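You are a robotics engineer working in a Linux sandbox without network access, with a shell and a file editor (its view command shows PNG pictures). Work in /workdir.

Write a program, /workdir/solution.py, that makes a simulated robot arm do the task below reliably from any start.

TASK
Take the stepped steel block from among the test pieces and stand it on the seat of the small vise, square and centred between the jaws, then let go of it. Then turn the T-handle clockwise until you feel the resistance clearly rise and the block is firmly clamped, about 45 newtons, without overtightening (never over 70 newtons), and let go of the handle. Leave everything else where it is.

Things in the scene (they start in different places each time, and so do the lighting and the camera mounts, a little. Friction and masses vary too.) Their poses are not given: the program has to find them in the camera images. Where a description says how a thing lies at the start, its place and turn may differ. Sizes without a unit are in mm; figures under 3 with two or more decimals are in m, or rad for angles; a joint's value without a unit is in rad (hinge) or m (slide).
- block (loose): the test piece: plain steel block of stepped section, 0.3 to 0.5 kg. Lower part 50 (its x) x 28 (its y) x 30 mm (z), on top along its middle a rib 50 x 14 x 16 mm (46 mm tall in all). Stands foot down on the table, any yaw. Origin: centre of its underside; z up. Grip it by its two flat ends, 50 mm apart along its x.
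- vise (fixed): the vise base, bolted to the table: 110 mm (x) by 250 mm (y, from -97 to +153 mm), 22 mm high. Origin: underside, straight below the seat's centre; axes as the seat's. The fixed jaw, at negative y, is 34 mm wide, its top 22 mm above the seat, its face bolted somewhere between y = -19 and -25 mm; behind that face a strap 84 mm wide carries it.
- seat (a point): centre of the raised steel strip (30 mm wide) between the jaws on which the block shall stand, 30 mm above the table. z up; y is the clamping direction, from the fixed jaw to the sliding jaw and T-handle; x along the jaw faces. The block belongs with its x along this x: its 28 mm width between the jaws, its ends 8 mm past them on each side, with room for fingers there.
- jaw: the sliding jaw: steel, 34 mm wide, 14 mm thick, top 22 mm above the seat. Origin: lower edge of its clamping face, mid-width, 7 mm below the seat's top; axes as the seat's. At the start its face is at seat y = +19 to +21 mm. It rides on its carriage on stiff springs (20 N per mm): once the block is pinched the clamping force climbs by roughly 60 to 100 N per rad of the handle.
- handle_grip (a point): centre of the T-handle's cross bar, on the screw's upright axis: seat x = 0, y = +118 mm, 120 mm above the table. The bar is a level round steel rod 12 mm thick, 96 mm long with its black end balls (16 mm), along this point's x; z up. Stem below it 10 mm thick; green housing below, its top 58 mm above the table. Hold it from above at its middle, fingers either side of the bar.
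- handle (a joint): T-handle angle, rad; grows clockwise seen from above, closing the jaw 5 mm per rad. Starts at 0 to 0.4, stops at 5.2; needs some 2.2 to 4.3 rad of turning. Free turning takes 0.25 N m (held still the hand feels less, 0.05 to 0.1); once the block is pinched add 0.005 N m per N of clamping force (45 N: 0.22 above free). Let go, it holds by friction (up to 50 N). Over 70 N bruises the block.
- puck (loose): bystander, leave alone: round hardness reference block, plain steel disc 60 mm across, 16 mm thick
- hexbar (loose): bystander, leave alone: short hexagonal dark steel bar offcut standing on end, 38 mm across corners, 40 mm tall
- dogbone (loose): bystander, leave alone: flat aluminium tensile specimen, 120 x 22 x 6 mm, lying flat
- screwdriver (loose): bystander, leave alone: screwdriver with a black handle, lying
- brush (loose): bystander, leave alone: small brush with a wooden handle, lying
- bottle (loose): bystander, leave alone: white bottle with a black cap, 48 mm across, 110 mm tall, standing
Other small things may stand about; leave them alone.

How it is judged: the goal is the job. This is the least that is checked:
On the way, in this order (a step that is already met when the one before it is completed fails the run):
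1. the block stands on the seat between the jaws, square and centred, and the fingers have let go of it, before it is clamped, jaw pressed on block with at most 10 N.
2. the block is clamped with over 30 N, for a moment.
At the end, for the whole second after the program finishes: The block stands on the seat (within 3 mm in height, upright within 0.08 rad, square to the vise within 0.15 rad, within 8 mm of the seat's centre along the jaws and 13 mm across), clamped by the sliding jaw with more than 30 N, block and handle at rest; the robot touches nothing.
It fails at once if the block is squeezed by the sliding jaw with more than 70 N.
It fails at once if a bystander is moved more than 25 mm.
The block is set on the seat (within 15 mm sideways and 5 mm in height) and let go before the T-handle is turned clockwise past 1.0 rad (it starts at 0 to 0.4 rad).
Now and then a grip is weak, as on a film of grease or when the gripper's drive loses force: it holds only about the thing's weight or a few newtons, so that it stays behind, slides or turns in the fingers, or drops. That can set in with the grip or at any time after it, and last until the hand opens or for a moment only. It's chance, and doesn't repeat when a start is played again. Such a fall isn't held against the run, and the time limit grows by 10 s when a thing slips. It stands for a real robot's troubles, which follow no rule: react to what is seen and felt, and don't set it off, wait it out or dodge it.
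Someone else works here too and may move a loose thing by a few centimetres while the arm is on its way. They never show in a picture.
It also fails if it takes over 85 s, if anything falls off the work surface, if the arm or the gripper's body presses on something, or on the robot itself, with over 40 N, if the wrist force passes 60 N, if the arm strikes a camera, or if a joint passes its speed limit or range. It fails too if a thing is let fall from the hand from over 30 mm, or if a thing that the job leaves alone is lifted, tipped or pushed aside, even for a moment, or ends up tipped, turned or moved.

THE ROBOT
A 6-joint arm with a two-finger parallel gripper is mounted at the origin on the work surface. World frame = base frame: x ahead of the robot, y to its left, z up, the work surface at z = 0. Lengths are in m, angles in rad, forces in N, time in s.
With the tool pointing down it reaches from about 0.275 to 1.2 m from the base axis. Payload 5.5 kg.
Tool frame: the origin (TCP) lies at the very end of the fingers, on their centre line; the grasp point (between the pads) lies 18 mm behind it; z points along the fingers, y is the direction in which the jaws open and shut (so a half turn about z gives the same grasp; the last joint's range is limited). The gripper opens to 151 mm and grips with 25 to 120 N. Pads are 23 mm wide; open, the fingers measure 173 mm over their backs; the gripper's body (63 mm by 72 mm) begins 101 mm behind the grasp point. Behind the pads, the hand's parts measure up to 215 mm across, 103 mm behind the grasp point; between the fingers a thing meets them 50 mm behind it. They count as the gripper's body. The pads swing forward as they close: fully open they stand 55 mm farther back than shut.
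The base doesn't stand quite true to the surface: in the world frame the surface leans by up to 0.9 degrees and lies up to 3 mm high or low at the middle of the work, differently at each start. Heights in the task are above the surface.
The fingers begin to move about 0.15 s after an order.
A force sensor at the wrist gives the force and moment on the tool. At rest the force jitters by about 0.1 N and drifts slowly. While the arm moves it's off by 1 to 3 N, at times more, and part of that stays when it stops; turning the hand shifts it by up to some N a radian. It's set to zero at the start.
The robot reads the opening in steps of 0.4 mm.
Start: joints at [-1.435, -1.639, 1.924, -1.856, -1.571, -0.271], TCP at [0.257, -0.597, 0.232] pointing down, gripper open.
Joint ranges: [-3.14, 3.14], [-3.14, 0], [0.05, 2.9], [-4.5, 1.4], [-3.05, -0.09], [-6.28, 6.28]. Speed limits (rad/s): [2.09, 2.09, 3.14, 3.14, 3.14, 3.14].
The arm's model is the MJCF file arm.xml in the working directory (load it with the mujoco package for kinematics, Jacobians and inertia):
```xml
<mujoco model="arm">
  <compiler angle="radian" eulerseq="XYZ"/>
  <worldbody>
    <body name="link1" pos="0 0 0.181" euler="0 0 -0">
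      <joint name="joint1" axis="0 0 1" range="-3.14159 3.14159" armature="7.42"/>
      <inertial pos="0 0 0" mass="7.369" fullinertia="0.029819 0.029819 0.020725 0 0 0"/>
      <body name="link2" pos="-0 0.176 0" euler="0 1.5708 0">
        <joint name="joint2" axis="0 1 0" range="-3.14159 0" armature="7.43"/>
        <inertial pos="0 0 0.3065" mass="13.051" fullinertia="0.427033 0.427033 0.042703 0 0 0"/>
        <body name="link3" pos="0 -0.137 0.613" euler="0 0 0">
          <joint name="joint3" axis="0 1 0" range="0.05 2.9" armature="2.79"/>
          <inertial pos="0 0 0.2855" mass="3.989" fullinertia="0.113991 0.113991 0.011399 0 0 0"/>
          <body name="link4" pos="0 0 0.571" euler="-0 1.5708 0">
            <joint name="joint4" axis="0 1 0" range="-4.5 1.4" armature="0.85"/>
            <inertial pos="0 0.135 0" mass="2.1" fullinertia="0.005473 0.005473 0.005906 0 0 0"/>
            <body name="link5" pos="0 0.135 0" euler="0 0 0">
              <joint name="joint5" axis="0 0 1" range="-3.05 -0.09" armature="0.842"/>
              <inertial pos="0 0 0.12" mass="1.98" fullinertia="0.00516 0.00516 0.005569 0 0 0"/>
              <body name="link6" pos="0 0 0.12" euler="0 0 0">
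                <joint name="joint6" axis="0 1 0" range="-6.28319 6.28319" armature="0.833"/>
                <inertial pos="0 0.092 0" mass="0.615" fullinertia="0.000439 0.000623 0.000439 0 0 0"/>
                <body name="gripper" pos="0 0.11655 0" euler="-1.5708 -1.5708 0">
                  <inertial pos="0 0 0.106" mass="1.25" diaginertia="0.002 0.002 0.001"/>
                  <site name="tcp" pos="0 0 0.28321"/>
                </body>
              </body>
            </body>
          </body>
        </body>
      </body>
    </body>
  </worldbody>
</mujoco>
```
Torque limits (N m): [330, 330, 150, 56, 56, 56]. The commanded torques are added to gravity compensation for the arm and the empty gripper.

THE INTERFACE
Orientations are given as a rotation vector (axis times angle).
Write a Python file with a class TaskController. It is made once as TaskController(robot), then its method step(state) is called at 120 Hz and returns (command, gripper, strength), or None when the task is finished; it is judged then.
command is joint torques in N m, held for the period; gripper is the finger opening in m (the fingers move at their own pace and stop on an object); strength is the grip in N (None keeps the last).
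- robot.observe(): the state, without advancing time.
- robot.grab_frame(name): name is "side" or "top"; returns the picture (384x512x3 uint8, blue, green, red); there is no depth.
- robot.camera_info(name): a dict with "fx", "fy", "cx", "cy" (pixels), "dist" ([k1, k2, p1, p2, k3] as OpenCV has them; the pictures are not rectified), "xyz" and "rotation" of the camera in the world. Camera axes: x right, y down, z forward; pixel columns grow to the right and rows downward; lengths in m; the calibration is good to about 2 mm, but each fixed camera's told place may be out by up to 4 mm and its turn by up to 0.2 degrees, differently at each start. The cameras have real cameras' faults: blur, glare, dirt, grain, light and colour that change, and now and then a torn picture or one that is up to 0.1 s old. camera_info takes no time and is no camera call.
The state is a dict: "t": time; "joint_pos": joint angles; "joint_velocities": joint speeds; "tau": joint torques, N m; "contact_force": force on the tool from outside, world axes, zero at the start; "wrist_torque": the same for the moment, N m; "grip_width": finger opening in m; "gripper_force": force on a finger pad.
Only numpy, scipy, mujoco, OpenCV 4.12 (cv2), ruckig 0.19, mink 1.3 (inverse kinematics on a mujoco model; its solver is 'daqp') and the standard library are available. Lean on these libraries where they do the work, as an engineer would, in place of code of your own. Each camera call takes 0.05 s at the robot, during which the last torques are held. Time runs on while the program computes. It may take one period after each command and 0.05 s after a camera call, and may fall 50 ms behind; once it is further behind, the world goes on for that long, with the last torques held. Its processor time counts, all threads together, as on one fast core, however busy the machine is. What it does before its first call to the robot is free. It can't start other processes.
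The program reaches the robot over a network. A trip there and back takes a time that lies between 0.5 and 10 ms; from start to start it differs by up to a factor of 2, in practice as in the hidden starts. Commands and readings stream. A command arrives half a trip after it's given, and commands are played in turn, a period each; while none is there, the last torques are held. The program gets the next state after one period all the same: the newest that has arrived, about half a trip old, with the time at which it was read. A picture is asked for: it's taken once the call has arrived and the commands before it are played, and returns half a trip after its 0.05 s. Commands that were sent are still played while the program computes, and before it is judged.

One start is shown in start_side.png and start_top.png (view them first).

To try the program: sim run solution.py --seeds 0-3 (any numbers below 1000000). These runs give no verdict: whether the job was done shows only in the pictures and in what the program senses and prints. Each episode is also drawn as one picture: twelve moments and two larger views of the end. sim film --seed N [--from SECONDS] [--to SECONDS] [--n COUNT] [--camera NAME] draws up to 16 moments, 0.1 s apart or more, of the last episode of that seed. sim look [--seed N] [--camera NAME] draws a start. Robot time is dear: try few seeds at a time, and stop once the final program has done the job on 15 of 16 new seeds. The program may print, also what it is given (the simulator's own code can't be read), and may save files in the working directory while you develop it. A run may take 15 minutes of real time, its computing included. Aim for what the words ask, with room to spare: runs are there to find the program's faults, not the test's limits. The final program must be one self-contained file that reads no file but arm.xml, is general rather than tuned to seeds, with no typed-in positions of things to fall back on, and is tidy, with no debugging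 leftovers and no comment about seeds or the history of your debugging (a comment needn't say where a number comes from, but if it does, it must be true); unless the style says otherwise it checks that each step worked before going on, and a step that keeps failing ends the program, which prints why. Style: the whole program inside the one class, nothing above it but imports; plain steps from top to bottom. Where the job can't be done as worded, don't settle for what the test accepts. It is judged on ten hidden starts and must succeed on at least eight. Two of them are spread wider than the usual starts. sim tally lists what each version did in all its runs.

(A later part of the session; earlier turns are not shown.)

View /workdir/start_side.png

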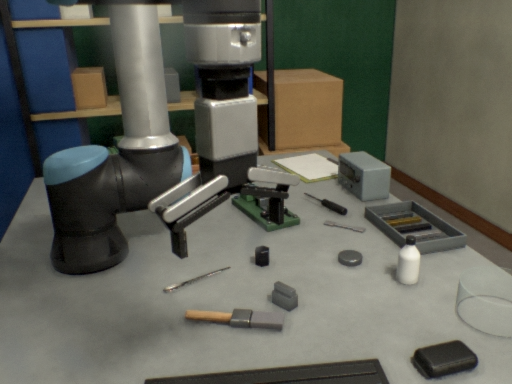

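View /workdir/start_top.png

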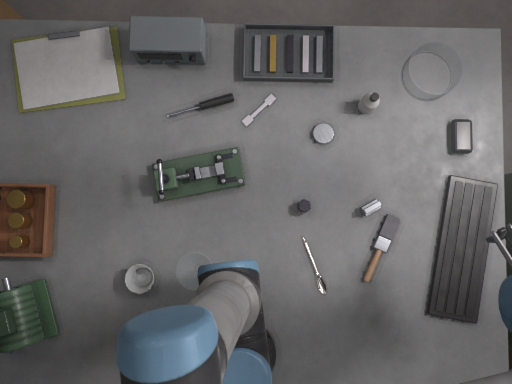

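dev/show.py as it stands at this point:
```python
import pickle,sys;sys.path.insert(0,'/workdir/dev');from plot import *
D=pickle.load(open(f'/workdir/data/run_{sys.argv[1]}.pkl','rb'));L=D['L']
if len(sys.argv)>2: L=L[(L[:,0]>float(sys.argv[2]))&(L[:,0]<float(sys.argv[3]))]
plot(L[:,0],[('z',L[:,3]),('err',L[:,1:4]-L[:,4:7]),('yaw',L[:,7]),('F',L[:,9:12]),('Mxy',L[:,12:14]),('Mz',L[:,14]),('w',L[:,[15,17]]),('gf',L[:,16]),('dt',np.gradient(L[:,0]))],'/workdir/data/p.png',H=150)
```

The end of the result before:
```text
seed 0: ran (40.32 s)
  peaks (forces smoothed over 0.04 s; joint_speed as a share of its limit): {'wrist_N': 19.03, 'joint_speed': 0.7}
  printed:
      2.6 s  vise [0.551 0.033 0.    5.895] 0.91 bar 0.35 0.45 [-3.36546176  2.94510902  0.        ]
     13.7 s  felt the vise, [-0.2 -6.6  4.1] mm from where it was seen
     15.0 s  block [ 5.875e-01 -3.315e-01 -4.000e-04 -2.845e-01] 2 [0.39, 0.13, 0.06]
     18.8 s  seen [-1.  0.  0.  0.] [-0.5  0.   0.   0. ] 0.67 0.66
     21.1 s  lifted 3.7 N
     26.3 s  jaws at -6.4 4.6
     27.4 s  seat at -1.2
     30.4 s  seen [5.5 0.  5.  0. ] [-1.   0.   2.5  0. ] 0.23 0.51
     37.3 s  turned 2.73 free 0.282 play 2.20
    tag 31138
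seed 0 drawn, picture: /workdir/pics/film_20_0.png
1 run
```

```bash
cd /workdir; python dev/show.py 31138; cp data/p.png data/p1.png; python dev/show.py 31138 30.5 39
```

View /workdir/pics/film_20_0.png

View /workdir/data/p1.png

View /workdir/data/p.png

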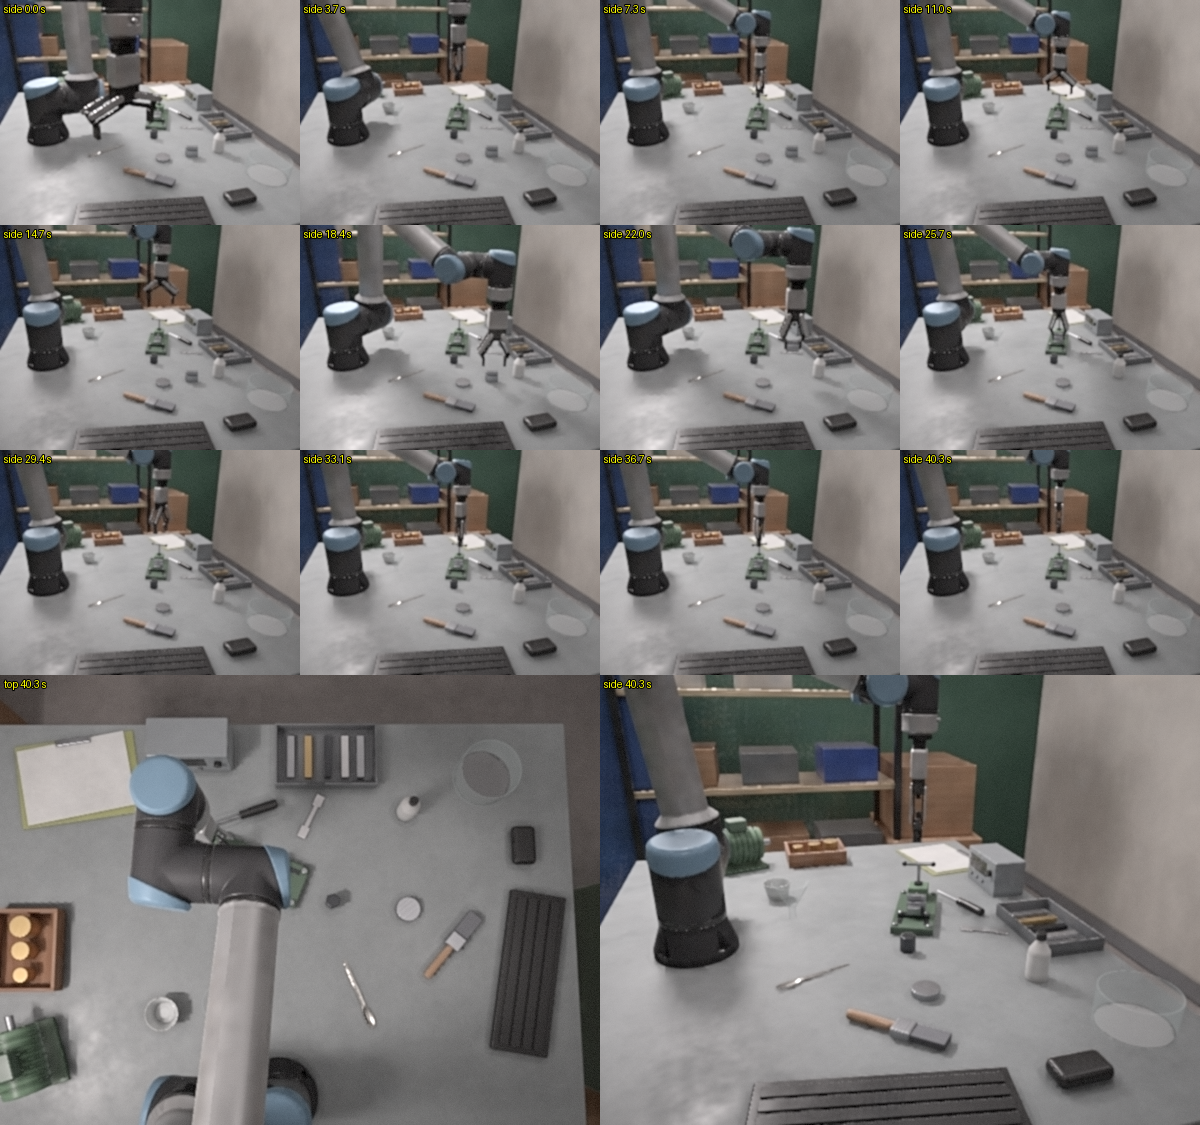

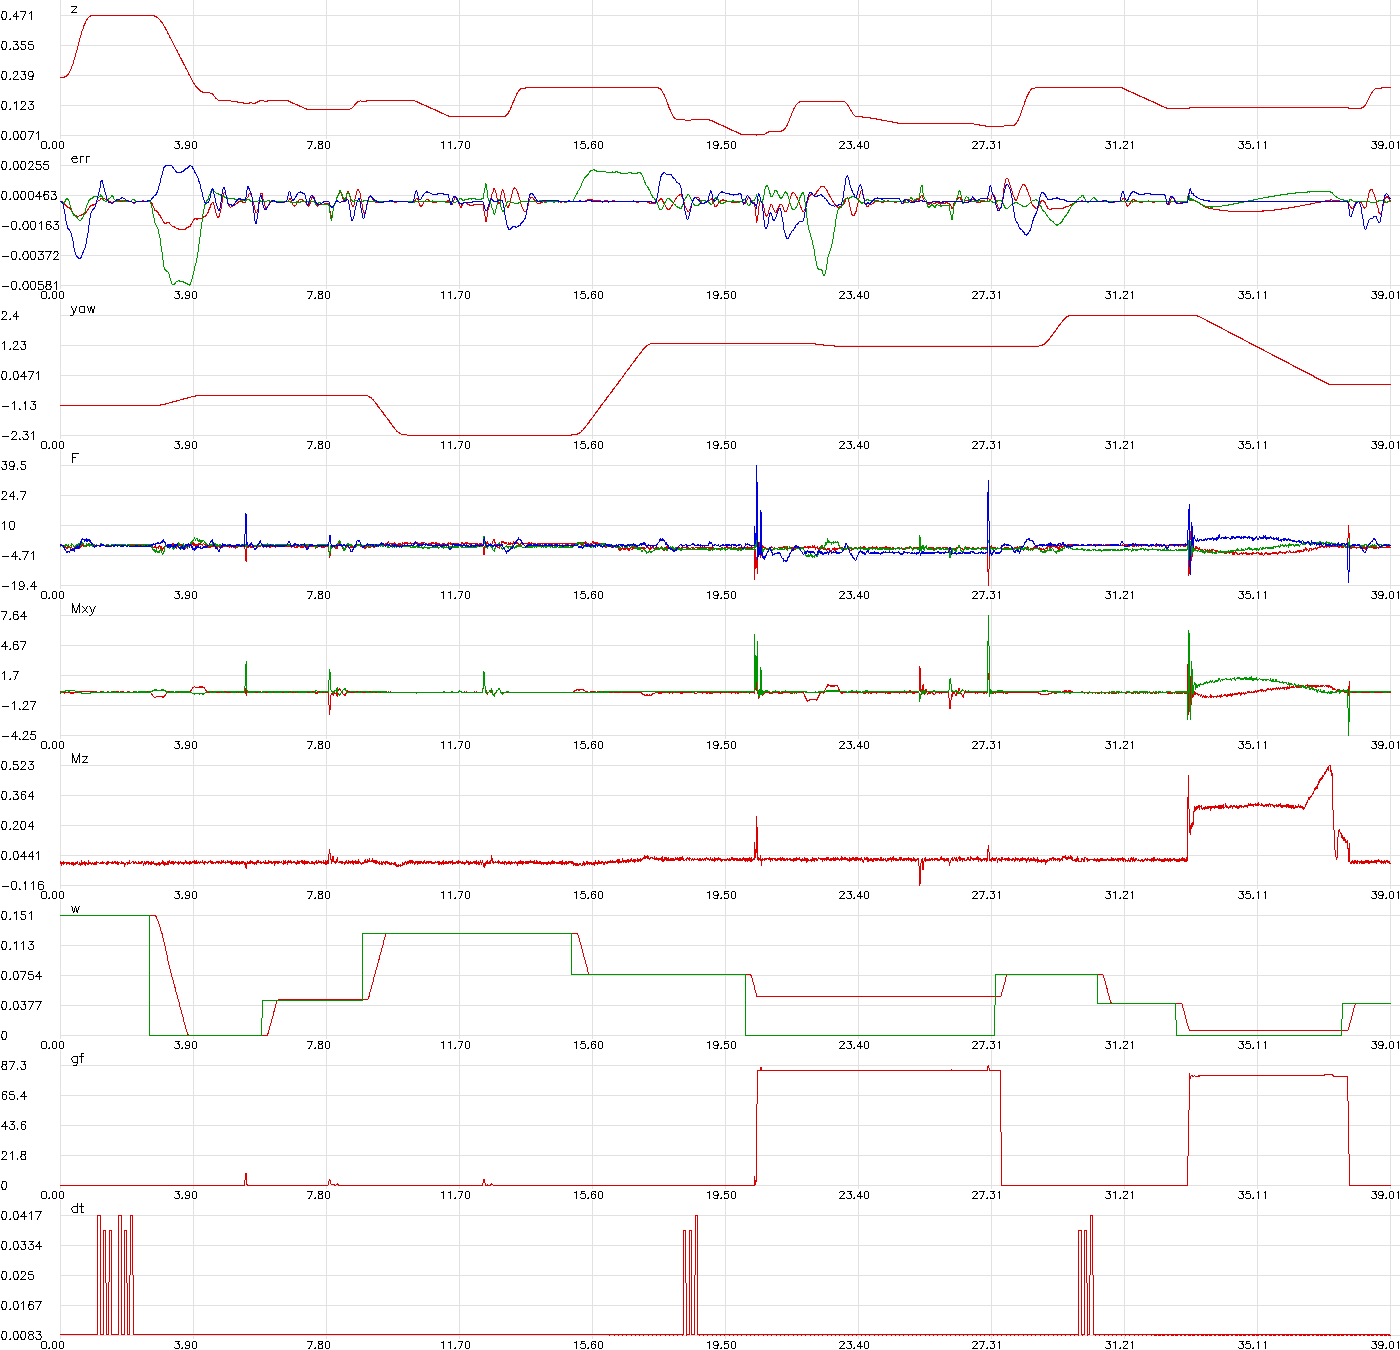

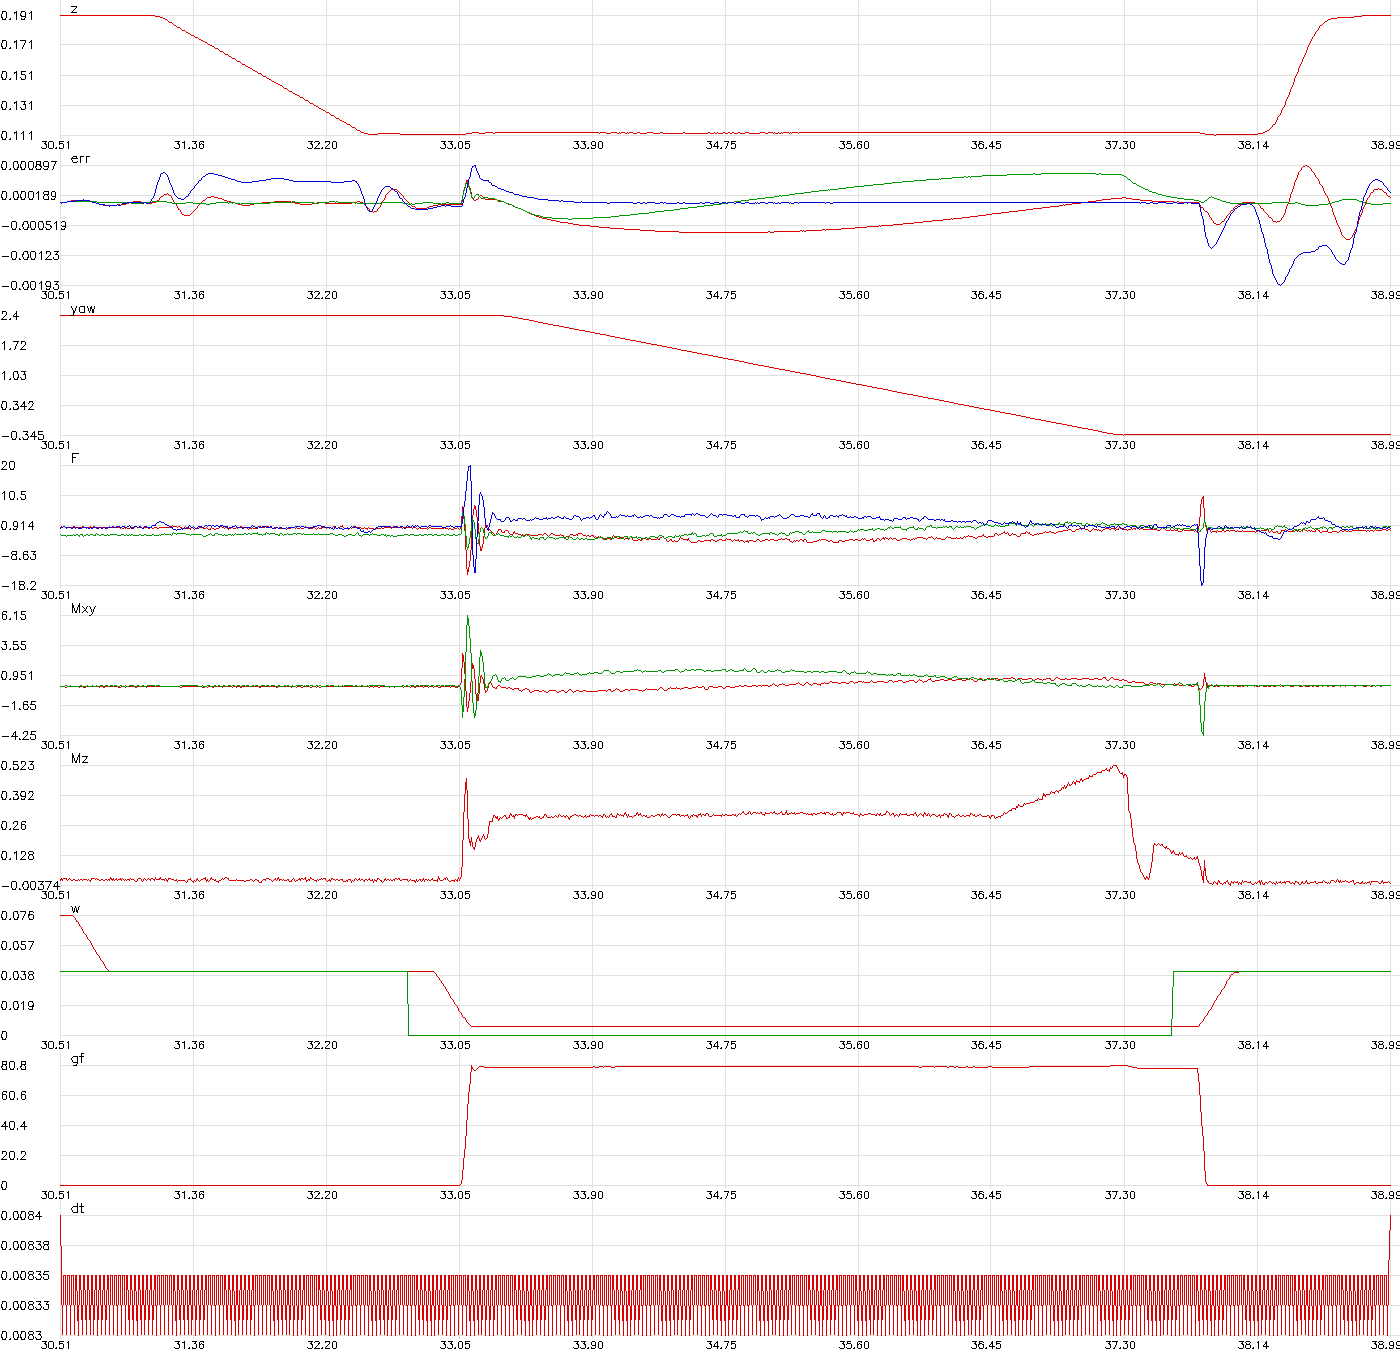

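```bash
cd /workdir; cat > dev/orbit.py <<'E'
import pickle,sys,numpy as np
np.set_printoptions(suppress=True,precision=2,linewidth=200)
for tag in sys.argv[1:]:
    D=pickle.load(open(f'/workdir/data/run_{tag}.pkl','rb'));L=D['L']; v=D['ev'][-1][4]
    k=(L[:,3]>.09)&(L[:,3]<.125)&(L[:,15]<.015)&(L[:,16]>15)&(np.gradient(L[:,7])<-.002)
    if k.sum()<50: print(tag,'-'); continue
    a=L[k,7]; z=L[k,1]+1j*L[k,2]; A=np.c_[np.ones(len(a)),np.exp(1j*a)]; c=np.linalg.lstsq(A,z,rcond=None)[0]
    h=v[0]+1j*v[1]+np.exp(1j*v[3])*.118j
    print(tag,'centre-est (vise frame)',np.round((c[0]-h)*np.exp(-1j*v[3])*1000,1),'tool offset',np.round(c[1]*1000,1),'res',round(np.abs(A@c-z).max()*1000,2),'w',L[k,15].min(),L[k,15].max())
E
python dev/orbit.py 31138; python dev/show.py 31138 11 13.8; python - <<'E'
import pickle,cv2,numpy as np
D=pickle.load(open('/workdir/data/run_31138.pkl','rb'))
F=D['frames']
im=[cv2.resize(np.mean([f[2] for f in F[k:k+3]],0).astype(np.uint8)[140:250,225:325],None,fx=7,fy=7,interpolation=cv2.INTER_CUBIC) for k in (3,9)]
cv2.imwrite('/workdir/data/z.png',np.hstack(im))
E
```

View /workdir/data/p.png

View /workdir/data/z.png

```text
31138 centre-est (vise frame) (-5+2j) tool offset (-5.3-0.2j) res 0.04 w 0.005325 0.005325
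```

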